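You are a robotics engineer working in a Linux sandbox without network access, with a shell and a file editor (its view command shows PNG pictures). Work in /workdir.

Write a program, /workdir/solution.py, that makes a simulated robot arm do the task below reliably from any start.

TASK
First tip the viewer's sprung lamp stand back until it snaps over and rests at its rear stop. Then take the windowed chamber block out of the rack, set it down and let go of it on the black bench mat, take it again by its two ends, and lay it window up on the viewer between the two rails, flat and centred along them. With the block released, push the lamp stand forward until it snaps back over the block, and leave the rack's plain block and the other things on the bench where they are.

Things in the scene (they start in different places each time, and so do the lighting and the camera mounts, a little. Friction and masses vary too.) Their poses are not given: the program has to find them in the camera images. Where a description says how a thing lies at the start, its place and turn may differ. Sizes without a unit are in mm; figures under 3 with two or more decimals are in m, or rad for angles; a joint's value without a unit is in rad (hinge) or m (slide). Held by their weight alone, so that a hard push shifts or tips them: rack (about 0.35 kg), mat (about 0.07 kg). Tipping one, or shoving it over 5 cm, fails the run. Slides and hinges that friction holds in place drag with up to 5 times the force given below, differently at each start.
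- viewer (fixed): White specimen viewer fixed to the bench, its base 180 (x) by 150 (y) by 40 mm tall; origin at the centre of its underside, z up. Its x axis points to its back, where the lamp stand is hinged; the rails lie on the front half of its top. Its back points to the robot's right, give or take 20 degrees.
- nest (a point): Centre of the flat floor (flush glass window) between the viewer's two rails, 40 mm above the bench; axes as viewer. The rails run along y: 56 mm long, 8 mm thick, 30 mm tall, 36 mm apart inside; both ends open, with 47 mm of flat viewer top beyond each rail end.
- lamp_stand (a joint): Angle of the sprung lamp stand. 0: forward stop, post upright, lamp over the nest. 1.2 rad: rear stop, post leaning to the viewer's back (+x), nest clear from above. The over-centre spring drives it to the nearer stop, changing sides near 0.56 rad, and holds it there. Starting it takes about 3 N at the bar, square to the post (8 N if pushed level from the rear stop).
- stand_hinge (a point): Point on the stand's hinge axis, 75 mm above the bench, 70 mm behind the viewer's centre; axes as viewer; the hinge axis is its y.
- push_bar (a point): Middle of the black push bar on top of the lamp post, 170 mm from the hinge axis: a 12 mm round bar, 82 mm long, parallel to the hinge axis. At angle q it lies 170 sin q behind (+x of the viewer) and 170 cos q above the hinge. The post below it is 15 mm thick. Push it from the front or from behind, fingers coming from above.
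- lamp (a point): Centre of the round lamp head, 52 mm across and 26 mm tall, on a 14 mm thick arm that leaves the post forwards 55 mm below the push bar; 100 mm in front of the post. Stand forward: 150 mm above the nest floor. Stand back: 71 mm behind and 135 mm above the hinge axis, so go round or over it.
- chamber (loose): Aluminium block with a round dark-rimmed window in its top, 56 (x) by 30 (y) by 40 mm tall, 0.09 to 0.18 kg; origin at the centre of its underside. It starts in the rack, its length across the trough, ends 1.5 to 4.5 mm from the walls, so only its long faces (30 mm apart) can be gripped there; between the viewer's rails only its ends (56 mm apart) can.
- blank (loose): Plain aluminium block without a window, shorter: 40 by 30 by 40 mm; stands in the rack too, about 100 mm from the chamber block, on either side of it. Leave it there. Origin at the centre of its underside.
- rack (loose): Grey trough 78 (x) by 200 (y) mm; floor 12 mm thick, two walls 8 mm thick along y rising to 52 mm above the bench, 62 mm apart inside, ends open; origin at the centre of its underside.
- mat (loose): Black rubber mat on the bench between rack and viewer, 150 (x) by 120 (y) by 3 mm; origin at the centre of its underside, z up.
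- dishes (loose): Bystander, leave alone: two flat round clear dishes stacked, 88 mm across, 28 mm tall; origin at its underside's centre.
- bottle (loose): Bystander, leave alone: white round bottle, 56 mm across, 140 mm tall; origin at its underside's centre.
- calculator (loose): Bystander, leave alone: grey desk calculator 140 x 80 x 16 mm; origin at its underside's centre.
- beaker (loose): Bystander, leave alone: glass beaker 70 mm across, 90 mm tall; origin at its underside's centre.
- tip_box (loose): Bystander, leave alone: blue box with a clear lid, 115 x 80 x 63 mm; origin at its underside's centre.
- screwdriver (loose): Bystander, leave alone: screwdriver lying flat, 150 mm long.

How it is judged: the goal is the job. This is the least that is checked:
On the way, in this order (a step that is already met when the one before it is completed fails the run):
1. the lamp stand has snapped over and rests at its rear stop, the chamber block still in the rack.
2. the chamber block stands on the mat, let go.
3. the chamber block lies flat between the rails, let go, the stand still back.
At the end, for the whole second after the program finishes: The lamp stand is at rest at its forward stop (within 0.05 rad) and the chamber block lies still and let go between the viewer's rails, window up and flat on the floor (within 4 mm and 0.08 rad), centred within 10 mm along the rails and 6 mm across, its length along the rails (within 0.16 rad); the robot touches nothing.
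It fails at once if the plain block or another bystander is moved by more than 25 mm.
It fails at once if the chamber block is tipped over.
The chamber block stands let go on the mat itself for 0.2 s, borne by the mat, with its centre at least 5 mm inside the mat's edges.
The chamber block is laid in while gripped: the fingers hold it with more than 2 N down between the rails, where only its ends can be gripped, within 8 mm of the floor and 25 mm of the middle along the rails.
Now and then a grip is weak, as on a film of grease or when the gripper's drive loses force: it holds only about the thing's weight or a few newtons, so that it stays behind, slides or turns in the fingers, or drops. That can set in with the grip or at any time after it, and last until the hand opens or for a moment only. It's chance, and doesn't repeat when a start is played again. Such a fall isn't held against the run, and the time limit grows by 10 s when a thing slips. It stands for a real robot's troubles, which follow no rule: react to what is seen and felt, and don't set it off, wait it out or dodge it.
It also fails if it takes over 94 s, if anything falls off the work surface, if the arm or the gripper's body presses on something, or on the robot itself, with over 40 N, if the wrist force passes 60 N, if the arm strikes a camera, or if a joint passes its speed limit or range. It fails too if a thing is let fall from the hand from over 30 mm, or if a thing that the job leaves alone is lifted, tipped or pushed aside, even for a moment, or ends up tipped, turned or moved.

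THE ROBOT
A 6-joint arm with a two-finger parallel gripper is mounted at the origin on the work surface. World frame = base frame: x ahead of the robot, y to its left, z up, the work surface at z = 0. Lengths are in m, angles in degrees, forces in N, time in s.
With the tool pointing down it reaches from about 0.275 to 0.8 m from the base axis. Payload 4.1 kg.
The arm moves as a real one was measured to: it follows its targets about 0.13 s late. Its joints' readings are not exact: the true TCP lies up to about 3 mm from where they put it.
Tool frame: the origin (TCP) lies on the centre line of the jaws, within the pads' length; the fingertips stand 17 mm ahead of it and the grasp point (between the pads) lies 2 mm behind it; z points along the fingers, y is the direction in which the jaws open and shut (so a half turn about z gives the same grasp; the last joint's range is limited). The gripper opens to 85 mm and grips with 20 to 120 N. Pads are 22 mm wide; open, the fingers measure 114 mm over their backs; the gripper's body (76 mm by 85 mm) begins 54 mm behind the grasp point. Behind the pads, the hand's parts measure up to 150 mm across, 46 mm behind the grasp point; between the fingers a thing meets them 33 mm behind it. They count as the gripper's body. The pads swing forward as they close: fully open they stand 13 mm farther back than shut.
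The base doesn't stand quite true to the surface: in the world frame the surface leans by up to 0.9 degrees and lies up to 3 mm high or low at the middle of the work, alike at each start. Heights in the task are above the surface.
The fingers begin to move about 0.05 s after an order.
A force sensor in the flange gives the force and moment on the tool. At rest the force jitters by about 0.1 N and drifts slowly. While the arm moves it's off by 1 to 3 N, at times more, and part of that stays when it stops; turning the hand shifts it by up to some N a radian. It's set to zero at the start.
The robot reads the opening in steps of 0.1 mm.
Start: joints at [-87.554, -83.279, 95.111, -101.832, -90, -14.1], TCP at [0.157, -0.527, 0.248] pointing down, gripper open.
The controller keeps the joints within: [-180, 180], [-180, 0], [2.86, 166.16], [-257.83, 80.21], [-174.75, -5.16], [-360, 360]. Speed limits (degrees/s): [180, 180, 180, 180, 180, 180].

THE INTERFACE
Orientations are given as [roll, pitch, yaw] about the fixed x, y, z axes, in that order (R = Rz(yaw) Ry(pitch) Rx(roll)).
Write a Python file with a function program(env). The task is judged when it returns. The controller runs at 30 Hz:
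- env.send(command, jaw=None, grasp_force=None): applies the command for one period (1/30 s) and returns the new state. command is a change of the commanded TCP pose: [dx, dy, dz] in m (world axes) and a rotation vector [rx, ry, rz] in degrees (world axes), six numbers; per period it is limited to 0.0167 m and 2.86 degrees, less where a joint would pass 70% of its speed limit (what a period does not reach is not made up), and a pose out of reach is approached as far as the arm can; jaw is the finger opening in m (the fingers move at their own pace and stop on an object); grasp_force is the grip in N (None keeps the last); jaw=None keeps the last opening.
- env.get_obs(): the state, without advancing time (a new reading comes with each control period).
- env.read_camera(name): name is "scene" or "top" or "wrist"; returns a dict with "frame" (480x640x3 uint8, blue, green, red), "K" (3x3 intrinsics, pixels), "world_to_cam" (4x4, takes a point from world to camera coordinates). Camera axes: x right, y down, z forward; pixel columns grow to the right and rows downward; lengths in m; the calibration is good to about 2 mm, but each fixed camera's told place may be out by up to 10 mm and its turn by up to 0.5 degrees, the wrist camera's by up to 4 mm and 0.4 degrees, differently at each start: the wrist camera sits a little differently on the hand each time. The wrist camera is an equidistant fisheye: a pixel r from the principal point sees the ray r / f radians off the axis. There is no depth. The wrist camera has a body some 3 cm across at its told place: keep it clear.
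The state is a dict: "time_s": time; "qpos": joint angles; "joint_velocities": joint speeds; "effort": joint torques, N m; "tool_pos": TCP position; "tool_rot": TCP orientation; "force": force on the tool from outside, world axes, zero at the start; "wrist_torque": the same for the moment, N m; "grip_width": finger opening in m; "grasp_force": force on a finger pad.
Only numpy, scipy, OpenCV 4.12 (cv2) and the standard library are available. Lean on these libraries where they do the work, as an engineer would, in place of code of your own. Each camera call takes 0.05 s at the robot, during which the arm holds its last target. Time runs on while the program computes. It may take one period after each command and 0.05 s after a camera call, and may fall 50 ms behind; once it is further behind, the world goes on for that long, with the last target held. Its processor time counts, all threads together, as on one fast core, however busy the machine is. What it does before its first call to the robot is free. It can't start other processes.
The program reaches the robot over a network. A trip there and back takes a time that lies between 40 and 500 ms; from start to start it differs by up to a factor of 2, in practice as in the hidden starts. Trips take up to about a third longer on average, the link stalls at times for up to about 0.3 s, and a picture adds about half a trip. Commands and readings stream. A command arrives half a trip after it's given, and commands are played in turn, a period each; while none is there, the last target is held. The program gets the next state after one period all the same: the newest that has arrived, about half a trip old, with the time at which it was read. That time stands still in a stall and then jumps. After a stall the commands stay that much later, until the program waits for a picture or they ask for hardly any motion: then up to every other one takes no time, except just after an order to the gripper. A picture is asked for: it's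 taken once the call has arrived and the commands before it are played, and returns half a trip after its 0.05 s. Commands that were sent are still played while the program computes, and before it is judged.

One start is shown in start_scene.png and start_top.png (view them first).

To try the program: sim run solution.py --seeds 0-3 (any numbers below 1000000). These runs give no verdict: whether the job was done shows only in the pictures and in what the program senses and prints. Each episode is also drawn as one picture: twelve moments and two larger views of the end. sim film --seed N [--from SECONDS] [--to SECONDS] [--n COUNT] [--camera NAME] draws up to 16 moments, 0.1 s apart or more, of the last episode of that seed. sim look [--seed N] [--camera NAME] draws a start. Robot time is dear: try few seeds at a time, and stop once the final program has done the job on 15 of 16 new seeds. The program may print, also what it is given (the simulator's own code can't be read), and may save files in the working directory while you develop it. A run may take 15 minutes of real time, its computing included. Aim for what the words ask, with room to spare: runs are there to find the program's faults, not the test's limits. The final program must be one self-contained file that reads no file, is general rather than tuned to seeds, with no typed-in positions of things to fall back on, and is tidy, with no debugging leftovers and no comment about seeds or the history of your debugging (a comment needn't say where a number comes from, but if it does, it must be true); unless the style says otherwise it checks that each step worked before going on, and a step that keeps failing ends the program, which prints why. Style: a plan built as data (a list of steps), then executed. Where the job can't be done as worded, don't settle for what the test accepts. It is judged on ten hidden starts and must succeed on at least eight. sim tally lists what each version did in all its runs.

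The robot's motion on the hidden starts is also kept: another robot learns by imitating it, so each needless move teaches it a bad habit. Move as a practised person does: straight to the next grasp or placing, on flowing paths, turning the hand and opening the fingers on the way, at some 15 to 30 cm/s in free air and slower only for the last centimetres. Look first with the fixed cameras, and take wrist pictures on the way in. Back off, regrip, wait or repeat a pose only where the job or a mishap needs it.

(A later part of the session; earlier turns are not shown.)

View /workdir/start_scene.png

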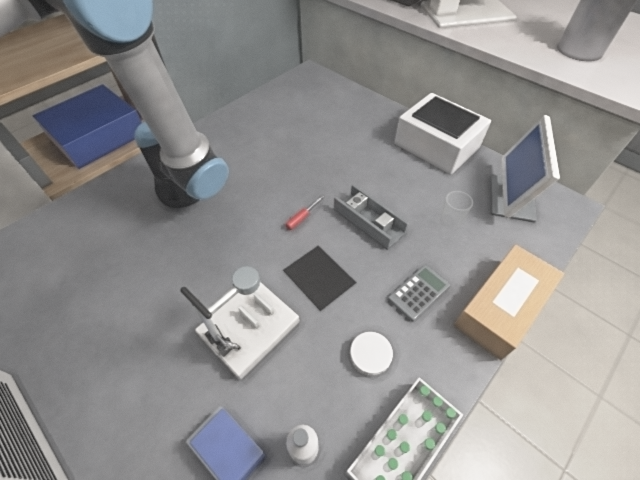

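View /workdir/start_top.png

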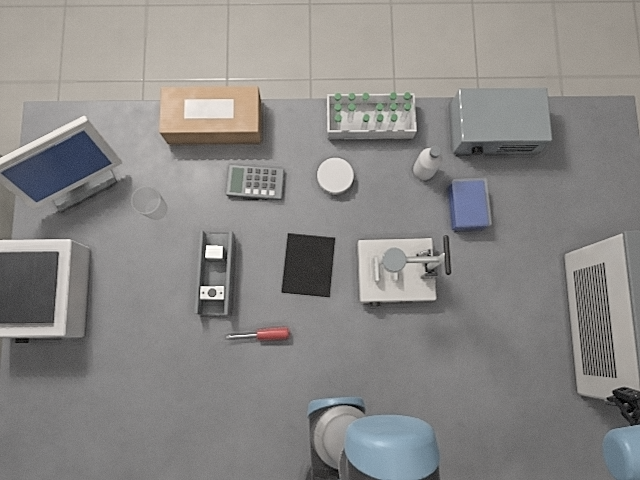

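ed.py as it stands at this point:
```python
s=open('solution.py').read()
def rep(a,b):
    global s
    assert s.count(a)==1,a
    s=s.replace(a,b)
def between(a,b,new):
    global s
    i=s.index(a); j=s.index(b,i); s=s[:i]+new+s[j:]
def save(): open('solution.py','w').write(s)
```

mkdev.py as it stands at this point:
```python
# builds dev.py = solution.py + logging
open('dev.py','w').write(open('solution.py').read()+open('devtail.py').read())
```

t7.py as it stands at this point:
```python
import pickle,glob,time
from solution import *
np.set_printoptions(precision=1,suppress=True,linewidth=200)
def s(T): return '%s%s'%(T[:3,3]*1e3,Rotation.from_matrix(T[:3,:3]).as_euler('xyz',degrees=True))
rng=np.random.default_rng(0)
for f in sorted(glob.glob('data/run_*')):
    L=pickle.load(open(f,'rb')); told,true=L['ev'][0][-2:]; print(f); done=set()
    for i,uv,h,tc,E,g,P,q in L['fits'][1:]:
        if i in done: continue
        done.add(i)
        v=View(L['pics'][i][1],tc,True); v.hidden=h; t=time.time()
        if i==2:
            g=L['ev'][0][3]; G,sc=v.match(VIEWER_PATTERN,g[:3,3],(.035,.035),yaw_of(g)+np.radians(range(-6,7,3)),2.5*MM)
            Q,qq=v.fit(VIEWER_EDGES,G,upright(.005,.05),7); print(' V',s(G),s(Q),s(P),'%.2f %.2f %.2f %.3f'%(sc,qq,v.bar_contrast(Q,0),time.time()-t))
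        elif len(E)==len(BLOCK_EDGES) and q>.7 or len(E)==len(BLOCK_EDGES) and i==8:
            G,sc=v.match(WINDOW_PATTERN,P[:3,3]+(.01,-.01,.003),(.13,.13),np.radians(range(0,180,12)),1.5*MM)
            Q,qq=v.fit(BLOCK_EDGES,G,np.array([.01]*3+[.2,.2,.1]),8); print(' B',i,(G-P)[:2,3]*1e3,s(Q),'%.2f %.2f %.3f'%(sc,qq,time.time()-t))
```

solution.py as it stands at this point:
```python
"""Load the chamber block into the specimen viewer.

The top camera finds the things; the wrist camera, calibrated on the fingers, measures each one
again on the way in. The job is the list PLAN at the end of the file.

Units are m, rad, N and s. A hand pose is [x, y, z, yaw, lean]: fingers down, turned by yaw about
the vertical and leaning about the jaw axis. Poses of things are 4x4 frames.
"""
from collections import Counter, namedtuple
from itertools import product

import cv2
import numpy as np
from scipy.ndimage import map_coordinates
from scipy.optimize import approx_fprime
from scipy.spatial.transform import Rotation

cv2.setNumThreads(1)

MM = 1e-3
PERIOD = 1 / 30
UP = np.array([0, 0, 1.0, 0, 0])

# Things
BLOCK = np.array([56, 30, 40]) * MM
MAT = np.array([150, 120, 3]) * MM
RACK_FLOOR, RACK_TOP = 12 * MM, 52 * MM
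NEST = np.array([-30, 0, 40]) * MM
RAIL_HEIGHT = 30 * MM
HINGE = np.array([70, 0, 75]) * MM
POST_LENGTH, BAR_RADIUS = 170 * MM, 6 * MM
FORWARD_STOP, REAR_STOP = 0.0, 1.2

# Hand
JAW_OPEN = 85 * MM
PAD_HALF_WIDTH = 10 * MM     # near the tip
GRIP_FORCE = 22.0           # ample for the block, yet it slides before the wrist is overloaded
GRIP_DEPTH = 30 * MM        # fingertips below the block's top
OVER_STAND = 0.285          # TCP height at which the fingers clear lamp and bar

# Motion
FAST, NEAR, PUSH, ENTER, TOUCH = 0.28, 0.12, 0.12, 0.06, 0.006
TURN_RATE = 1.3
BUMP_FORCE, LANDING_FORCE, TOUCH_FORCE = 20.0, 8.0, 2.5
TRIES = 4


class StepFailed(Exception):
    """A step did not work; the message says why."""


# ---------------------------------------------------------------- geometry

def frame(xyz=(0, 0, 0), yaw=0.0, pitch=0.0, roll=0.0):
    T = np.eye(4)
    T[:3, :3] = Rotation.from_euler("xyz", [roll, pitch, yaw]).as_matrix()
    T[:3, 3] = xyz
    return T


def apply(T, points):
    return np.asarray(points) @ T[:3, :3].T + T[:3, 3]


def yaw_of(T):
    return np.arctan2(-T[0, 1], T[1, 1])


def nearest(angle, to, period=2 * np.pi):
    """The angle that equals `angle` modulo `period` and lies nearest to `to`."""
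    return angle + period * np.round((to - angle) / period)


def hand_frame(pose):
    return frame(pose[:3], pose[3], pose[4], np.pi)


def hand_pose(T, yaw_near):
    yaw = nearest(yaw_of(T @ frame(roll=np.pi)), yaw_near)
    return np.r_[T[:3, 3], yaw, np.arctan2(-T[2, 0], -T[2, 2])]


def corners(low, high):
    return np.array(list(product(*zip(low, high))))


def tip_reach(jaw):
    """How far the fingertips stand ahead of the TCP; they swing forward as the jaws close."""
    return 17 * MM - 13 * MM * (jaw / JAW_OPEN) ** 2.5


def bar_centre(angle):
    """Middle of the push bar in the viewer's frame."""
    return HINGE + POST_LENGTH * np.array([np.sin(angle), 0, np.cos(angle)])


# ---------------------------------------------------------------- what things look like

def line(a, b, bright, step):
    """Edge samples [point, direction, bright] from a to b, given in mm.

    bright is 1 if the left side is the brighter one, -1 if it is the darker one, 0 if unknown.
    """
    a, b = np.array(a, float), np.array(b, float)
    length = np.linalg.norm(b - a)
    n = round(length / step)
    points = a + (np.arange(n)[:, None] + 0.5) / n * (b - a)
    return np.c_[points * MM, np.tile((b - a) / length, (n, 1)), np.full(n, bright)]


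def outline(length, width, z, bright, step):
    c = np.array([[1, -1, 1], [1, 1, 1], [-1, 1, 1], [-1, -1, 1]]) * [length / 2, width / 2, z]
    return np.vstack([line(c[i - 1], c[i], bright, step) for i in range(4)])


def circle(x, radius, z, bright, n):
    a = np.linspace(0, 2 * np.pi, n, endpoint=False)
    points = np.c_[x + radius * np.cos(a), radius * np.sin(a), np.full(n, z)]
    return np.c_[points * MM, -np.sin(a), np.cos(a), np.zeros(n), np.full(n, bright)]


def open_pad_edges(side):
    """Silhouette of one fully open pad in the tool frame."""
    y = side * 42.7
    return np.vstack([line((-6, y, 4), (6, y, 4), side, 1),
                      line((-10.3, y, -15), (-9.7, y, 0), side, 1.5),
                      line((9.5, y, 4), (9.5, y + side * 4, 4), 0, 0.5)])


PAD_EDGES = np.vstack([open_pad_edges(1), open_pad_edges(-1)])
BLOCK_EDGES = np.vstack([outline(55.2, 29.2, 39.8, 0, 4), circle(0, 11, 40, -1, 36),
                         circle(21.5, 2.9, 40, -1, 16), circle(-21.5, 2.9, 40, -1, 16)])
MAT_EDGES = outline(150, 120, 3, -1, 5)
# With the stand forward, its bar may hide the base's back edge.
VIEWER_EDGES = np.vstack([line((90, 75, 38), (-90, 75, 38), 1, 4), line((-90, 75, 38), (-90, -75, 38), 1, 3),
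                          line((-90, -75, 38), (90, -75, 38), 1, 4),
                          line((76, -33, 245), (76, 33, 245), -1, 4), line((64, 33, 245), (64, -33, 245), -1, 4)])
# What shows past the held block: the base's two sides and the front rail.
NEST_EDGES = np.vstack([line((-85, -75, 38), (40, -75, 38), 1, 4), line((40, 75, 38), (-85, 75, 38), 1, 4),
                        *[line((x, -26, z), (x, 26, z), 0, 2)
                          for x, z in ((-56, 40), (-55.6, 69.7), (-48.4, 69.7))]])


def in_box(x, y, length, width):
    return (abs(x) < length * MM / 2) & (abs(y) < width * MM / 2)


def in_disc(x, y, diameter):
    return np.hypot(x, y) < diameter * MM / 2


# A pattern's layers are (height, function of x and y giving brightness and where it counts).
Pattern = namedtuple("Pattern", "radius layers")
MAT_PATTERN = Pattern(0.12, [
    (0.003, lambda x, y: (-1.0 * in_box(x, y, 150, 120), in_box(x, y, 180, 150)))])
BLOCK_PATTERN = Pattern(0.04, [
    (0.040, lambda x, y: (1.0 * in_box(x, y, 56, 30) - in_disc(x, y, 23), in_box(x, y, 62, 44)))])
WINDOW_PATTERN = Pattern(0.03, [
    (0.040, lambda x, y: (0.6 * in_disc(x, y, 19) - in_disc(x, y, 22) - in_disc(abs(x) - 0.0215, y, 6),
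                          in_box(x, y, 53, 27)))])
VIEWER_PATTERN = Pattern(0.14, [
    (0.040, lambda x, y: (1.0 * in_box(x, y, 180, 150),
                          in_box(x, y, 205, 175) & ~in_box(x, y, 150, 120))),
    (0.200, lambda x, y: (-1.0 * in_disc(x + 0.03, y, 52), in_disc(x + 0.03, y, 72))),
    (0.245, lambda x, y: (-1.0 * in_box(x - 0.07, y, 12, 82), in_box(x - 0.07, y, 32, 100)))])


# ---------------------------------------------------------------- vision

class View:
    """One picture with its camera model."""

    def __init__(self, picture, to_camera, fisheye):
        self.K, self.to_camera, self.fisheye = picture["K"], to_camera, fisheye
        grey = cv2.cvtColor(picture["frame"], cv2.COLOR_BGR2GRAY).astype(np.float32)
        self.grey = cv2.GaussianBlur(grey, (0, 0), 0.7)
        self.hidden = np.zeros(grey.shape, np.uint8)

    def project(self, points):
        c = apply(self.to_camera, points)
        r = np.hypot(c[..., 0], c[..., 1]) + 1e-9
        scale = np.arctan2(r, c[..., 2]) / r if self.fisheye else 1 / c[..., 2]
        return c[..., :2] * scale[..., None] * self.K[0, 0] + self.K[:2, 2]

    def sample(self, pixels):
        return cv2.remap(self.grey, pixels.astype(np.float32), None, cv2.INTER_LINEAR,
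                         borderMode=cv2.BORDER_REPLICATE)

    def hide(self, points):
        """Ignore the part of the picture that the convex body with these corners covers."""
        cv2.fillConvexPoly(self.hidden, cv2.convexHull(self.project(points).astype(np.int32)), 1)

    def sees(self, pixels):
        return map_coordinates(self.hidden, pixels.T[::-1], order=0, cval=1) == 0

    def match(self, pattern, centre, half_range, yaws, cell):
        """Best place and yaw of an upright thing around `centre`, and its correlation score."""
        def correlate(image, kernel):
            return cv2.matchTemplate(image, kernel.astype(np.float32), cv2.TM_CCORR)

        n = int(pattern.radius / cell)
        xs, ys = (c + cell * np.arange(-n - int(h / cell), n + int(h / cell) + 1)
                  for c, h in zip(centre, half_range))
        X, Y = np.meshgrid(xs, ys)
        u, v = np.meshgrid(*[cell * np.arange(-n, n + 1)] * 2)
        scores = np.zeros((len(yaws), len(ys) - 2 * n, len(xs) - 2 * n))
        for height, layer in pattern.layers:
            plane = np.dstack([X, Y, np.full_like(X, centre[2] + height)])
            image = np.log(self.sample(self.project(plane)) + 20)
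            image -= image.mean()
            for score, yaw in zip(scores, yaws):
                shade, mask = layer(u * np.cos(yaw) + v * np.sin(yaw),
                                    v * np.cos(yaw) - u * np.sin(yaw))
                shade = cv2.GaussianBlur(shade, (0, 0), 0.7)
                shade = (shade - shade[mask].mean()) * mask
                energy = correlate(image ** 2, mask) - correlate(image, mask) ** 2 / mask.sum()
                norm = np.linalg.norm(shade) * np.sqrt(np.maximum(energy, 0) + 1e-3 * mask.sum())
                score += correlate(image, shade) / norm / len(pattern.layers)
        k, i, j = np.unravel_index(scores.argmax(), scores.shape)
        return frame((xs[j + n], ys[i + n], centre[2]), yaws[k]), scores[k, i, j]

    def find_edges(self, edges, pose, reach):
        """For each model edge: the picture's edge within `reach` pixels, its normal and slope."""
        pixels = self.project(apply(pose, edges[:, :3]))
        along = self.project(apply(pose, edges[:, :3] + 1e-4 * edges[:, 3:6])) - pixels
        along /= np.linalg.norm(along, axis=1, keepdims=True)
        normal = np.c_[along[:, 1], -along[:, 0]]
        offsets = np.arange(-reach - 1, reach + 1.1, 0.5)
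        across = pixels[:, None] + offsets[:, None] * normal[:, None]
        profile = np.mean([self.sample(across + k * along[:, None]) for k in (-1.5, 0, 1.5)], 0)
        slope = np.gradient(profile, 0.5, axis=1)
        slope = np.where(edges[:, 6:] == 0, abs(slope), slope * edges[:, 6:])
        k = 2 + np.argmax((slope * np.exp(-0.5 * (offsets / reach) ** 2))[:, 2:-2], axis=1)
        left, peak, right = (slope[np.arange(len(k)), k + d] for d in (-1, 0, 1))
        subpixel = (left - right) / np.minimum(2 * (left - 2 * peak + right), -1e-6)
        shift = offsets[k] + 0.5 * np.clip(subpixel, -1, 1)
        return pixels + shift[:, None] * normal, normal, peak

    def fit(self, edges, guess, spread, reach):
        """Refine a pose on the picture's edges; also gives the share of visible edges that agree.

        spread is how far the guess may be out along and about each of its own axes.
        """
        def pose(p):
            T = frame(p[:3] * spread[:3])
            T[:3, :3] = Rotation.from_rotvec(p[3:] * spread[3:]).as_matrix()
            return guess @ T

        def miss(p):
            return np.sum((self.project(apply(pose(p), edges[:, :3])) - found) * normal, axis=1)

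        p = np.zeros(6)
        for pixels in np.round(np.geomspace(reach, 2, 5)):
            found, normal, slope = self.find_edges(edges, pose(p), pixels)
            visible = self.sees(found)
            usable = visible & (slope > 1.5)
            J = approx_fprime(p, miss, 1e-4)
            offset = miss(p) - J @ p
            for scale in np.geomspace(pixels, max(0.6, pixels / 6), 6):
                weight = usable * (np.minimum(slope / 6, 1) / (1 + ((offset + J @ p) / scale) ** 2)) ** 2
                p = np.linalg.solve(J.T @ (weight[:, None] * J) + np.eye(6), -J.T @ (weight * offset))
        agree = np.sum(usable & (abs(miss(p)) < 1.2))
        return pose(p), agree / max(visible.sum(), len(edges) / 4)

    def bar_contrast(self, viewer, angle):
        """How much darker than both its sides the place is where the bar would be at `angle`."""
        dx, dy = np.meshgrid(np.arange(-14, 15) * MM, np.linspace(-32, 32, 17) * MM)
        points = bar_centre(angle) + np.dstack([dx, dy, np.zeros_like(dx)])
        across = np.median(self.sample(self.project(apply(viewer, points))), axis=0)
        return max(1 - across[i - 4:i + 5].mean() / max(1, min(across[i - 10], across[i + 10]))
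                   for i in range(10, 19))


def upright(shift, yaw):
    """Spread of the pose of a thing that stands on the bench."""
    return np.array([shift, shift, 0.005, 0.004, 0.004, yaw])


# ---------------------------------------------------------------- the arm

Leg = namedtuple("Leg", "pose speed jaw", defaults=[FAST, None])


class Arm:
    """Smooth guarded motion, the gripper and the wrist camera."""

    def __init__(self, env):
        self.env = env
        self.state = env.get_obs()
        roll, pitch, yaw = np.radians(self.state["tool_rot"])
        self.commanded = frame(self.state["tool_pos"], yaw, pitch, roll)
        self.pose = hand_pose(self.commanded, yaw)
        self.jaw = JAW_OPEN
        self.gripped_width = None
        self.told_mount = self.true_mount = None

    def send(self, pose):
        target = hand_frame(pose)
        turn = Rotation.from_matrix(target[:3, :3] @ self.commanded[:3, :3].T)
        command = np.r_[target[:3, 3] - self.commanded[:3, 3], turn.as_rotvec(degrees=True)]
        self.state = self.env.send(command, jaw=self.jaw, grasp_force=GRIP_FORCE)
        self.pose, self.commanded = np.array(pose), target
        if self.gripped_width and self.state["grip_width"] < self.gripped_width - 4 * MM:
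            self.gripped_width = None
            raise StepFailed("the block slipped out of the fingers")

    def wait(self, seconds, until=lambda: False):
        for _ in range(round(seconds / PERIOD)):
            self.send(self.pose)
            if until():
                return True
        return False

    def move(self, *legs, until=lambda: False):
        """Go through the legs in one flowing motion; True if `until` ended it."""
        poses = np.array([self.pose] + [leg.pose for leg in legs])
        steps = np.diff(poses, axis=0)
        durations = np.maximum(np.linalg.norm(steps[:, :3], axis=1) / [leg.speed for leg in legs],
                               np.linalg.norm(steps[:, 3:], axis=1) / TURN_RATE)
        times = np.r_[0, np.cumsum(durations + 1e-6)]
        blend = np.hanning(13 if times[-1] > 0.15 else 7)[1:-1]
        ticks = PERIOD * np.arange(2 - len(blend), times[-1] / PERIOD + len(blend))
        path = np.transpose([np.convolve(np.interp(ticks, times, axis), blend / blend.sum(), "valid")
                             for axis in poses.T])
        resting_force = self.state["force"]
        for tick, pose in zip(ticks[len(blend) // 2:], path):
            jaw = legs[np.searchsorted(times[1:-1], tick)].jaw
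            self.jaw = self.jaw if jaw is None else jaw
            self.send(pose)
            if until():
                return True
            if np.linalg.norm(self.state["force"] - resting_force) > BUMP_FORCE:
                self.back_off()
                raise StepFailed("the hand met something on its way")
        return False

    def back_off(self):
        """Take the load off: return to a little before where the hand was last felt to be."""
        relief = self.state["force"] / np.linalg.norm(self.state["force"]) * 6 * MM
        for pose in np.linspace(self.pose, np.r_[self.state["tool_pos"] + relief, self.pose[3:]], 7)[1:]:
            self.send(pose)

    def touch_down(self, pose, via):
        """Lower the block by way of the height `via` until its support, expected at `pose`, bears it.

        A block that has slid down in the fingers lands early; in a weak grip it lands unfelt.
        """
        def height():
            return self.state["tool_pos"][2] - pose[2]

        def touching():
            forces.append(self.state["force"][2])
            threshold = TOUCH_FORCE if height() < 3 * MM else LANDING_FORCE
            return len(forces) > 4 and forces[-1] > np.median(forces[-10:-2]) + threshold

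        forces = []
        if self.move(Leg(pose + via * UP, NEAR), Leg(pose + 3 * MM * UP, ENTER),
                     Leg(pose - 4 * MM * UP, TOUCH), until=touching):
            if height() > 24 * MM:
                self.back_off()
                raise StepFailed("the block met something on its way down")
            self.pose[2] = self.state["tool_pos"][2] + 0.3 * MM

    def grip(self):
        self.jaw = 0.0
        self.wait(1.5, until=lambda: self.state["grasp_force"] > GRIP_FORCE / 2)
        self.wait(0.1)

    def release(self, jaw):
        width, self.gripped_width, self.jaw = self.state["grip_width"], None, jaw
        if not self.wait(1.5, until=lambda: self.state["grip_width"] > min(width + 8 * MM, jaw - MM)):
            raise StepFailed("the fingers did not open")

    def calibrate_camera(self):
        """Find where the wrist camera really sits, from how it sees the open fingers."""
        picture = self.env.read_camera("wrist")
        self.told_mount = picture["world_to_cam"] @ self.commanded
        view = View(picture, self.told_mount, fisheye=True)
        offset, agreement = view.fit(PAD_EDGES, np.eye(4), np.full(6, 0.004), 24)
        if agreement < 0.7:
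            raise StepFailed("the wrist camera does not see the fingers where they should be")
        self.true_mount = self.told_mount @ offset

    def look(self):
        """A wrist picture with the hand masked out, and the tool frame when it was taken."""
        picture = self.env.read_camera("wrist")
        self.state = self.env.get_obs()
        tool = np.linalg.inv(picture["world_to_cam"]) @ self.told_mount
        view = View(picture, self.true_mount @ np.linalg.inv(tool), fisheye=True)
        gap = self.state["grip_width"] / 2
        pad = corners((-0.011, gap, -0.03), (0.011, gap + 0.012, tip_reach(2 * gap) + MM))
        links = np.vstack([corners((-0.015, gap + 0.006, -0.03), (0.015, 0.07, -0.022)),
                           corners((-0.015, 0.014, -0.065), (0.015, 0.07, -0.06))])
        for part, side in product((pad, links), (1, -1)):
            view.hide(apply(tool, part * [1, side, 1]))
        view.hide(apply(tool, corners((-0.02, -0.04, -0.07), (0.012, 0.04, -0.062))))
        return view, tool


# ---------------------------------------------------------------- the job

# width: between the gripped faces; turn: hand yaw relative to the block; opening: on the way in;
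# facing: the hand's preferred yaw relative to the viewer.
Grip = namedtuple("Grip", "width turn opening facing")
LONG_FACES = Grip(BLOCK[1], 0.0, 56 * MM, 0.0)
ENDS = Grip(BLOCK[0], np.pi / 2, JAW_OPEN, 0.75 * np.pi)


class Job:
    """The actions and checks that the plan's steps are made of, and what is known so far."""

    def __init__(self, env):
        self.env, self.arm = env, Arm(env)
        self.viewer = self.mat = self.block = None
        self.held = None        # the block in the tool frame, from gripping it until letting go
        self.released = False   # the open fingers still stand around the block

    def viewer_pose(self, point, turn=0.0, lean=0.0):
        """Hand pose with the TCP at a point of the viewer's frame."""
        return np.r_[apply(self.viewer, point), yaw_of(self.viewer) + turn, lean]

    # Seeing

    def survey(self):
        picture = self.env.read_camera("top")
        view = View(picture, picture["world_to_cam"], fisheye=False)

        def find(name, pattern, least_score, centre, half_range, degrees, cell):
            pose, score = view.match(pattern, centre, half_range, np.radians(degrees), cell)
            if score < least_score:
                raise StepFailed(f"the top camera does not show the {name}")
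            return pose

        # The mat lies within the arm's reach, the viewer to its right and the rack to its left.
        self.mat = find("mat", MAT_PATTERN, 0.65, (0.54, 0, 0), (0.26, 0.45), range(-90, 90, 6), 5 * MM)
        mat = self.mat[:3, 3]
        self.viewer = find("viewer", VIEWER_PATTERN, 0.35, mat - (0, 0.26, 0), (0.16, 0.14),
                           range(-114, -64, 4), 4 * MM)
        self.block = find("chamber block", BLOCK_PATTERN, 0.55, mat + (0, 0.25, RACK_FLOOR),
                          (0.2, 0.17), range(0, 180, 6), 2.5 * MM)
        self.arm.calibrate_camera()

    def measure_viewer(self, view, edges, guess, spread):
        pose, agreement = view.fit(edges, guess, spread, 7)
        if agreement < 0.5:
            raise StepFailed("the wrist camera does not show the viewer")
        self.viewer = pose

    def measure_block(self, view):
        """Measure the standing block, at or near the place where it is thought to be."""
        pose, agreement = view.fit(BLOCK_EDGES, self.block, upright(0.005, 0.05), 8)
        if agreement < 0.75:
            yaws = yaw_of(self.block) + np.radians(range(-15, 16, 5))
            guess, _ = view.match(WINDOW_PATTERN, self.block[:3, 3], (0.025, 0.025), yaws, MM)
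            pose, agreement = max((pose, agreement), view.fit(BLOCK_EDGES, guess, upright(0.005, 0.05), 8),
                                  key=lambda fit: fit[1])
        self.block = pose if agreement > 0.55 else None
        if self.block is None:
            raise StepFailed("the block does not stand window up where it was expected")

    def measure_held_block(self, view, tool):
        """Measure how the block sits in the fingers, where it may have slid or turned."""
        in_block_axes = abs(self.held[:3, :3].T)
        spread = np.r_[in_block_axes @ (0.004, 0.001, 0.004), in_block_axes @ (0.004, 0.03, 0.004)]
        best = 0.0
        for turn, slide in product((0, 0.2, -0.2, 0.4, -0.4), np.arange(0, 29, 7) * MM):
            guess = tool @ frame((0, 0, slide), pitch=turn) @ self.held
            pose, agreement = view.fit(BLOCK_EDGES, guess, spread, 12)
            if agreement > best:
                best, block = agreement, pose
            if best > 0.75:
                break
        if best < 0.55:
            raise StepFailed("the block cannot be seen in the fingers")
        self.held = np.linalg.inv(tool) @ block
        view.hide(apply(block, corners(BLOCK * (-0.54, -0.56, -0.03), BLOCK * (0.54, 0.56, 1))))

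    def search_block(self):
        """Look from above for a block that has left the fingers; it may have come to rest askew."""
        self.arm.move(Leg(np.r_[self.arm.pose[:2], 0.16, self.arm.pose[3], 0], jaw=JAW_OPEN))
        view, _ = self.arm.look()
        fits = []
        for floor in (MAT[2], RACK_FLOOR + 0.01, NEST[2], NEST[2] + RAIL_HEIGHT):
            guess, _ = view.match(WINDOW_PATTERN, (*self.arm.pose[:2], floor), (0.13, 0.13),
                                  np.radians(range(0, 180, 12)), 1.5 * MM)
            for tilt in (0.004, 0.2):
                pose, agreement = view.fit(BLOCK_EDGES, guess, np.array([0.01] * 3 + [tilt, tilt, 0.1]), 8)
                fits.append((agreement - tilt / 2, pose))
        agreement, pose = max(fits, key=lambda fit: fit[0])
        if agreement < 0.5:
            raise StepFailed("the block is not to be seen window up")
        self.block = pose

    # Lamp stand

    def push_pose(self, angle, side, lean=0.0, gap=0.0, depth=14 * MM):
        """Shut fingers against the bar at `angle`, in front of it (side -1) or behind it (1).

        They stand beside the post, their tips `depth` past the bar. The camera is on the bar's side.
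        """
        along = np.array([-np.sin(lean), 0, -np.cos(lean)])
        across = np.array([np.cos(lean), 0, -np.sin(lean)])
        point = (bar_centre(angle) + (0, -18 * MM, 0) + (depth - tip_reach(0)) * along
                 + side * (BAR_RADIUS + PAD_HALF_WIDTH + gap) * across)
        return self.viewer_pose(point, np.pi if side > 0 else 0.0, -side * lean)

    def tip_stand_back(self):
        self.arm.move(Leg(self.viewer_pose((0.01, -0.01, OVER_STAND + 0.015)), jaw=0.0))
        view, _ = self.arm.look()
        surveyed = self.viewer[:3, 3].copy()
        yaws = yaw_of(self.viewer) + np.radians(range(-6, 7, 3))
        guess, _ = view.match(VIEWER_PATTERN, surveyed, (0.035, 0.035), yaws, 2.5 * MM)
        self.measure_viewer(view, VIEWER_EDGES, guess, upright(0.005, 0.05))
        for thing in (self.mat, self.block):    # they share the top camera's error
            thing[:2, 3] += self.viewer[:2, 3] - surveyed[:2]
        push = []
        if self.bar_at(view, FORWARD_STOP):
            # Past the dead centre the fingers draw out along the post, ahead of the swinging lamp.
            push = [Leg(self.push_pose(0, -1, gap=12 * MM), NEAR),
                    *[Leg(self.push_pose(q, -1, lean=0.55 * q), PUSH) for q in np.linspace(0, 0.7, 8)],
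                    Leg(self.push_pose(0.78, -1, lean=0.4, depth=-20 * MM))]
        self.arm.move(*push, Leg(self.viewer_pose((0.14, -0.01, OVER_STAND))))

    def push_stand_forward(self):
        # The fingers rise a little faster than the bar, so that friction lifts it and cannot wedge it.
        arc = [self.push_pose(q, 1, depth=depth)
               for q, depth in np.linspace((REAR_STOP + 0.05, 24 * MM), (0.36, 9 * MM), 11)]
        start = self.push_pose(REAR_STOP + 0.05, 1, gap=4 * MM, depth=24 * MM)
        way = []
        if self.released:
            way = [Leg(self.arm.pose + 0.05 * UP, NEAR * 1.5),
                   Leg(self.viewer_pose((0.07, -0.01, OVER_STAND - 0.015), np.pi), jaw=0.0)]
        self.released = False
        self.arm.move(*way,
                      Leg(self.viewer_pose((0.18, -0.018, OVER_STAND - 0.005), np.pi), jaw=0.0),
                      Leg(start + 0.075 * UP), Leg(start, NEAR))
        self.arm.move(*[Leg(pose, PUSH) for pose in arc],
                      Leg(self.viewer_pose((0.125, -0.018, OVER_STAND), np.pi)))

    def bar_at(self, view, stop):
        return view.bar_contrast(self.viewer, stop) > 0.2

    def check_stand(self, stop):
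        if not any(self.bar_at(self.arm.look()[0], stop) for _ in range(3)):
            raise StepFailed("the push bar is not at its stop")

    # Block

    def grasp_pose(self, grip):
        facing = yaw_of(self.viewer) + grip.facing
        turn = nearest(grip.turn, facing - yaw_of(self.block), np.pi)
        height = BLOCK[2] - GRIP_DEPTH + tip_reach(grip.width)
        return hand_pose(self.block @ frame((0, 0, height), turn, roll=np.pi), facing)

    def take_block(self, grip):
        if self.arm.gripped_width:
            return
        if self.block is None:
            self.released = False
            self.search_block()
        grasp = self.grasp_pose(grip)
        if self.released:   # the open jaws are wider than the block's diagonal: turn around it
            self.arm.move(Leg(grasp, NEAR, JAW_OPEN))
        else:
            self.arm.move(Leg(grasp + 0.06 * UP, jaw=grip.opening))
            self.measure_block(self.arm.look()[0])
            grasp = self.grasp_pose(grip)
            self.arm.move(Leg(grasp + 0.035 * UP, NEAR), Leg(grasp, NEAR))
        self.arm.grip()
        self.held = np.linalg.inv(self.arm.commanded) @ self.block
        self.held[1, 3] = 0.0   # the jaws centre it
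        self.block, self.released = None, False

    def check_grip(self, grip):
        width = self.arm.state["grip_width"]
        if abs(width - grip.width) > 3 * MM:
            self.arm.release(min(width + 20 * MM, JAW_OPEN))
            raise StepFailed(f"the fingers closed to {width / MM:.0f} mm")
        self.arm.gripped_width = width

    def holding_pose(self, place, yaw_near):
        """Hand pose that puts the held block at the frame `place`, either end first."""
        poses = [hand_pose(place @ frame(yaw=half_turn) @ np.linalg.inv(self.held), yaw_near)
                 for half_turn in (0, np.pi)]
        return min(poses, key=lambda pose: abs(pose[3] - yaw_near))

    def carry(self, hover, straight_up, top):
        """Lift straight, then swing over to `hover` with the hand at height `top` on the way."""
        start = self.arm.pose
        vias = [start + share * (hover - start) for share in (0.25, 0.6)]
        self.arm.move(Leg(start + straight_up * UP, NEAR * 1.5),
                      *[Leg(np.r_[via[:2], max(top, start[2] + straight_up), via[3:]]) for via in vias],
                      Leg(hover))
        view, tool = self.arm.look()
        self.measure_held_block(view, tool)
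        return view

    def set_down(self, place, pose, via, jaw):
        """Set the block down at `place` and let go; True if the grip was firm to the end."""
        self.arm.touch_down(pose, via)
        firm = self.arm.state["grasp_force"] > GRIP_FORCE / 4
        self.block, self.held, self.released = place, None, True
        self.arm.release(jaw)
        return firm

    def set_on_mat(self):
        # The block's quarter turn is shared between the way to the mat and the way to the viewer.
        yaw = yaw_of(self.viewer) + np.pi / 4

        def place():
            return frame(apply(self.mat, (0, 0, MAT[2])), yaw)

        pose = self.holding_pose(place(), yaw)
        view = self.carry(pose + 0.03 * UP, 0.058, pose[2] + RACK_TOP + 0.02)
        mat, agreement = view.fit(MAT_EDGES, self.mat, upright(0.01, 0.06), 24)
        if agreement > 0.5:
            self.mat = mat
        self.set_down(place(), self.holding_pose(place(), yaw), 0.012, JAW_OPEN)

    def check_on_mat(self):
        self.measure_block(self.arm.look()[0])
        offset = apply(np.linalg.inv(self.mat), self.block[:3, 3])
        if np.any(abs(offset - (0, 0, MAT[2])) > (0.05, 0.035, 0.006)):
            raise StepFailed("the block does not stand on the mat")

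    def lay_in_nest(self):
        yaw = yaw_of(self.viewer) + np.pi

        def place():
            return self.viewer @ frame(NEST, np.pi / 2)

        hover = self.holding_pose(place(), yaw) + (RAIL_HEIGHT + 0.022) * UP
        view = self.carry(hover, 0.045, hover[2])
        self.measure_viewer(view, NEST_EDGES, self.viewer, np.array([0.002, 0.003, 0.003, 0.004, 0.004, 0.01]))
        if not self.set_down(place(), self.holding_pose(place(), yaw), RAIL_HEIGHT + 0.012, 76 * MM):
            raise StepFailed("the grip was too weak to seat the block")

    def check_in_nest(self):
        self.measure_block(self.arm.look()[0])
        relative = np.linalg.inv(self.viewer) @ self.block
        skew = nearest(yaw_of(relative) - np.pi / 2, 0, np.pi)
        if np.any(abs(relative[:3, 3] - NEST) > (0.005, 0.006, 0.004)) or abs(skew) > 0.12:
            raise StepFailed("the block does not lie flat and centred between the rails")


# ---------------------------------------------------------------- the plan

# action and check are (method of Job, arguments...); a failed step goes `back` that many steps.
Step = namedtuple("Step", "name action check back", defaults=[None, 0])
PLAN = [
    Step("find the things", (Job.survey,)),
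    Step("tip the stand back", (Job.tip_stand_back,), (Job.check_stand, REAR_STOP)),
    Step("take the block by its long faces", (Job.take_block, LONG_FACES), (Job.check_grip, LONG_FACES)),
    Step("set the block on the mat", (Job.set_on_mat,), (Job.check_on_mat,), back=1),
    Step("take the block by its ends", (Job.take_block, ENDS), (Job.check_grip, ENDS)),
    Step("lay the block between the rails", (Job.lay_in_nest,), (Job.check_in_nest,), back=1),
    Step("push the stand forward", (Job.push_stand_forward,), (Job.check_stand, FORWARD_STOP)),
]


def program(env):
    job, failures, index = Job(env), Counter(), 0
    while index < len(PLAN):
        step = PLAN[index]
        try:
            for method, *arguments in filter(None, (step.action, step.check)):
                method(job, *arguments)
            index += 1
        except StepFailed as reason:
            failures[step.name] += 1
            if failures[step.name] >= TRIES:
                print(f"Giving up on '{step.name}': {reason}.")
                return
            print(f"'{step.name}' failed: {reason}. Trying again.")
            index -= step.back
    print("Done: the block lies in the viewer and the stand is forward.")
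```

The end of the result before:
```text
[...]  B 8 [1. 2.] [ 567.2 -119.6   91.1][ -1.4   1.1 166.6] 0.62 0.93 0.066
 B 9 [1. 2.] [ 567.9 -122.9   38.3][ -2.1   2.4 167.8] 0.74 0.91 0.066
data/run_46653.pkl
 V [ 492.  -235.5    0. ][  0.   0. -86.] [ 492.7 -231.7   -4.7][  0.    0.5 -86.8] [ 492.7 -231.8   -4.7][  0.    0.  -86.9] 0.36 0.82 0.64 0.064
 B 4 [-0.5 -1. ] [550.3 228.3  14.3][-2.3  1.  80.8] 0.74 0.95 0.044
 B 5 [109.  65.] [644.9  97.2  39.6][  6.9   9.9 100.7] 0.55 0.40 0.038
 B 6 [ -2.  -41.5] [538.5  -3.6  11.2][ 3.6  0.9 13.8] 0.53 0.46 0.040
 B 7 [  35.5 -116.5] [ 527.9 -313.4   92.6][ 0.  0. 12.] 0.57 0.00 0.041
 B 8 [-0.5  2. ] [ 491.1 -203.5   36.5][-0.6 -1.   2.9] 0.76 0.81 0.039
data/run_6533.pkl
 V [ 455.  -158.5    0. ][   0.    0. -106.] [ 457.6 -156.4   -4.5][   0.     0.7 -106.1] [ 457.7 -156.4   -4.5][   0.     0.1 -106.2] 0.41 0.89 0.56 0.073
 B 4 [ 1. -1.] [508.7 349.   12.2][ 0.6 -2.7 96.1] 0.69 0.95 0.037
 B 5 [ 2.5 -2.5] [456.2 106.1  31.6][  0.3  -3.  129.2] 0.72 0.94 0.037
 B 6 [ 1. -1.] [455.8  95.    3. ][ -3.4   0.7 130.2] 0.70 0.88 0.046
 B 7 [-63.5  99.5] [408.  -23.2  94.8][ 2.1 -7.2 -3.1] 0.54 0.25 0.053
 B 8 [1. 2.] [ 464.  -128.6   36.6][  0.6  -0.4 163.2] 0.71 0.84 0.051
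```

```bash
cd /workdir; python3 - <<'E'
from ed import *
between("    def bar_contrast","def upright","\n")
between("WINDOW_PATTERN =","VIEWER_PATTERN =","""WINDOW_PATTERN = Pattern(0.03, [
    (0.040, lambda x, y: (0.7 * in_disc(x, y, 19) - in_disc(x, y, 22), in_disc(x, y, 27))),
    (0.040, lambda x, y: (-1.0 * in_disc(x - 0.0215, y, 6), in_disc(x - 0.0215, y, 13))),
    (0.040, lambda x, y: (-1.0 * in_disc(x + 0.0215, y, 6), in_disc(x + 0.0215, y, 13)))])
""")
rep("PAD_EDGES = np.vstack",'''def bar_edges(angle):
    """Silhouette of the push bar, seen from above, in the viewer's frame."""
    x, _, z = bar_centre(angle) / MM
    return np.vstack([line((x + 6 * side, -33 * side, z), (x + 6 * side, 33 * side, z), -1, 4)
                      for side in (1, -1)])


PAD_EDGES = np.vstack''')
rep("""line((-90, -75, 38), (90, -75, 38), 1, 4),
                          line((76, -33, 245), (76, 33, 245), -1, 4), line((64, 33, 245), (64, -33, 245), -1, 4)])""","line((-90, -75, 38), (90, -75, 38), 1, 4), bar_edges(FORWARD_STOP)])")
rep("        return view.bar_contrast(self.viewer, stop) > 0.2\n","""        pose, agreement = view.fit(bar_edges(stop), self.viewer, np.full(6, 0.003), 8)
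        shift = apply(pose, bar_centre(stop)) - apply(self.viewer, bar_centre(stop))
        return agreement > 0.7 and np.linalg.norm(shift) < 6 * MM
""")
rep("        k, i, j = np.unravel","        scores *= self.sees(self.project(plane[n:-n, n:-n]))\n        k, i, j = np.unravel")
rep("pixels.T[::-1], order","[pixels[..., 1], pixels[..., 0]], order")
rep("def measure_viewer(self, view, edges, guess, spread):\n        pose, agreement = view.fit(edges, guess, spread, 7)","def measure_viewer(self, view, edges, guess, spread, reach):\n        pose, agreement = view.fit(edges, guess, spread, reach)")
rep("guess, upright(0.005, 0.05))\n        for","guess, upright(0.005, 0.05), 12)\n        for")
rep("0.004, 0.004, 0.01]))","0.004, 0.004, 0.01]), 7)")
rep("agreement - tilt / 2, pose","agreement - tilt, pose")
rep("""        if agreement < 0.5:
            raise StepFailed("the block is not to""","""        if agreement < 0.55:
            raise StepFailed("the block is not to""")
save()
s=open('devtail.py').read(); a=s.index("_ba=Job"); b=s.index("_td=Arm"); open('devtail.py','w').write(s[:a]+s[b:])
s=open('t7.py').read().replace("v.bar_contrast(Q,0)","0").replace("upright(.005,.05),7","upright(.005,.05),12")
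s+='''    for i,(n,d,o) in enumerate(L['pics']):
        if i<2 or o['tool_pos'][2]<.27: continue
        tool=np.linalg.inv(d['world_to_cam'])@told; v=View(d,true@np.linalg.inv(tool),True); out=[]
        for stop in (0,1.2):
            P,q=v.fit(bar_edges(stop),VV,np.full(6,.003),8); out+=[round(float(q),2),round(float(np.linalg.norm(apply(P,bar_centre(stop))-apply(VV,bar_centre(stop)))*1e3),1)]
        print('  bar',i,out)
'''
s=s.replace("print(' V'","VV=Q; print(' V'")
open('t7.py','w').write(s)
E
python3 t7.py
```

```text
data/run_22936.pkl
 V [603.5 -44.5   0. ][  0.   0. -71.] [607.1 -38.4  -0.7][  0.    0.4 -74.1] [601.1 -17.2  -1.1][ -0.   0. -74.] 0.28 0.75 0.00 0.109
  bar 2 [0.97, 3.3, 0.0, 0.0]
  bar 3 [0.38, 0.9, 0.22, 7.7]
  bar 4 [0.38, 0.4, 0.19, 3.3]
  bar 5 [0.44, 0.8, 0.41, 8.0]
  bar 6 [1.0, 3.1, 0.0, 0.0]
  bar 7 [0.31, 0.4, 0.38, 5.6]
  bar 8 [0.31, 0.1, 0.31, 5.7]
  bar 9 [0.28, 0.1, 0.44, 5.5]
  bar 10 [1.0, 3.8, 0.0, 0.0]
  bar 11 [0.31, 1.7, 0.16, 6.4]
  bar 12 [0.31, 0.1, 0.25, 6.9]
  bar 13 [0.44, 1.9, 0.22, 6.4]
  bar 14 [1.0, 3.2, 0.0, 0.0]
  bar 15 [0.38, 1.0, 0.28, 5.0]
  bar 16 [0.47, 1.2, 0.28, 4.2]
  bar 17 [0.31, 1.0, 0.34, 4.2]
data/run_22994.pkl
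 V [533.5 -68.    0. ][   0.    0. -103.] [536.1 -66.1  -3.4][  -0.     0.3 -103.8] [536.6 -64.3  -3.5][   0.     0.  -103.9] 0.40 0.77 0.00 0.097
 B 4 [-0.5 -1. ] [455.7 379.3  18.3][ 1.   2.8 81.4] 0.73 0.94 0.099
 B 5 [ 1. -1.] [538.  168.4  34.5][  0.5  -0.1 122.8] 0.55 0.94 0.103
 B 6 [ 1. -1.] [536.8 158.9   6.1][ -0.1   1.6 124. ] 0.54 0.93 0.090
 B 7 [1. 2.] [543.5 -32.9  90.8][  0.6  -0.1 165.1] 0.55 0.97 0.099
 B 8 [8.5 8. ] [543.8 -38.   38.9][  1.5   0.7 166.5] 0.73 0.79 0.099
 B 10 [-0.5  0.5] [544.9 -35.6  36.7][ -3.    1.4 167. ] 0.70 0.85 0.095
 B 11 [1. 2.] [543.9 -37.1  91.5][  0.7  -0.1 165.9] 0.55 1.00 0.093
 B 14 [-0.5  2. ] [545.6 -33.7  36.9][ -5.8   1.7 166.9] 0.69 0.86 0.089
 B 15 [1. 2.] [543.7 -37.   91.7][  0.8  -0.3 165.8] 0.54 0.99 0.105
 B 18 [-0.5  2. ] [545.3 -34.8  36.9][ -4.3   1.8 167.1] 0.69 0.93 0.107
 B 19 [1. 2.] [543.5 -37.3  94. ][  0.8  -0.1 165.7] 0.54 0.99 0.087
  bar 2 [0.97, 2.0, 0.0, 0.0]
  bar 3 [0.28, 0.8, 0.94, 1.6]
data/run_32812.pkl
 V [ 558.5 -156.     0. ][   0.    0. -105.] [ 558.9 -151.6   -2.9][   0.     0.6 -103.6] [ 558.8 -151.8   -2.9][   0.     0.1 -103.7] 0.39 0.79 0.00 0.136
 B 4 [-0.5 -1. ] [632.3 325.1  14.6][ 0.4 -3.1 77.1] 0.54 0.84 0.109
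 B 5 [ 1.  -2.5] [603.2 107.2  38.2][  0.5  -0.2 121.1] 0.61 0.89 0.090
 B 6 [ 1. -1.] [595.2  99.4  33.9][  0.2   0.2 143.6] 0.72 0.82 0.089
 B 7 [ 2.5 -1. ] [596.4  98.8   6.5][  0.3   2.  144.1] 0.67 0.89 0.086
 B 8 [1. 2.] [ 567.2 -119.6   91.1][ -1.4   1.1 166.6] 0.59 0.93 0.090
 B 9 [1. 2.] [ 567.9 -122.9   38.3][ -2.1   2.4 167.8] 0.74 0.91 0.094
  bar 2 [0.88, 3.3, 0.0, 0.0]
  bar 3 [0.28, 0.8, 0.94, 1.5]
  bar 10 [0.91, 4.2, 0.62, 6.4]
data/run_46653.pkl
 V [ 492.  -235.5    0. ][  0.   0. -86.] [ 492.7 -231.8   -4.7][  0.    0.5 -86.8] [ 492.7 -231.8   -4.7][  0.    0.  -86.9] 0.36 0.82 0.00 0.107
 B 4 [-0.5 -1. ] [550.3 228.3  14.3][-2.3  1.  80.8] 0.70 0.95 0.110
 B 5 [ 1. -1.] [540.5  40.6  36.7][ -0.1  -0.5 130.8] 0.50 0.90 0.086
 B 6 [ 1. -1.] [541.   35.5   4.7][ -0.9   1.4 132.2] 0.62 0.96 0.090
 B 7 [-0.5  2. ] [ 492.3 -196.7   89.6][1.  0.1 2.2] 0.55 0.91 0.084
 B 8 [-0.5  2. ] [ 491.1 -203.5   36.5][-0.6 -1.   2.9] 0.69 0.81 0.088
  bar 2 [0.91, 2.4, 0.0, 0.0]
  bar 3 [0.38, 0.3, 0.91, 1.6]
  bar 9 [1.0, 3.1, 0.28, 5.0]
data/run_6533.pkl
 V [ 457.5 -161.     0. ][   0.    0. -106.] [ 457.6 -156.4   -4.4][   0.     0.7 -106.1] [ 457.7 -156.4   -4.5][   0.     0.1 -106.2] 0.40 0.89 0.00 0.079
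 B 4 [ 1. -1.] [508.7 349.   12.2][ 0.6 -2.7 96.1] 0.69 0.95 0.155
 B 5 [ 2.5 -2.5] [456.2 106.1  31.6][  0.3  -3.  129.2] 0.67 0.94 0.147
 B 6 [ 2.5 -1. ] [455.9  95.    3. ][ -3.4   0.7 130.3] 0.52 0.88 0.136
 B 7 [-0.5  2. ] [ 465.4 -123.1   90.8][ 0.3  0.5 34.5] 0.48 0.63 0.137
 B 8 [-0.5  2. ] [ 464.  -128.6   36.6][  0.7  -0.4 163.2] 0.58 0.84 0.136
  bar 2 [1.0, 2.7, 0.0, 0.0]
  bar 3 [0.28, 2.6, 0.94, 1.5]
  bar 9 [1.0, 3.2, 0.47, 6.0]
```

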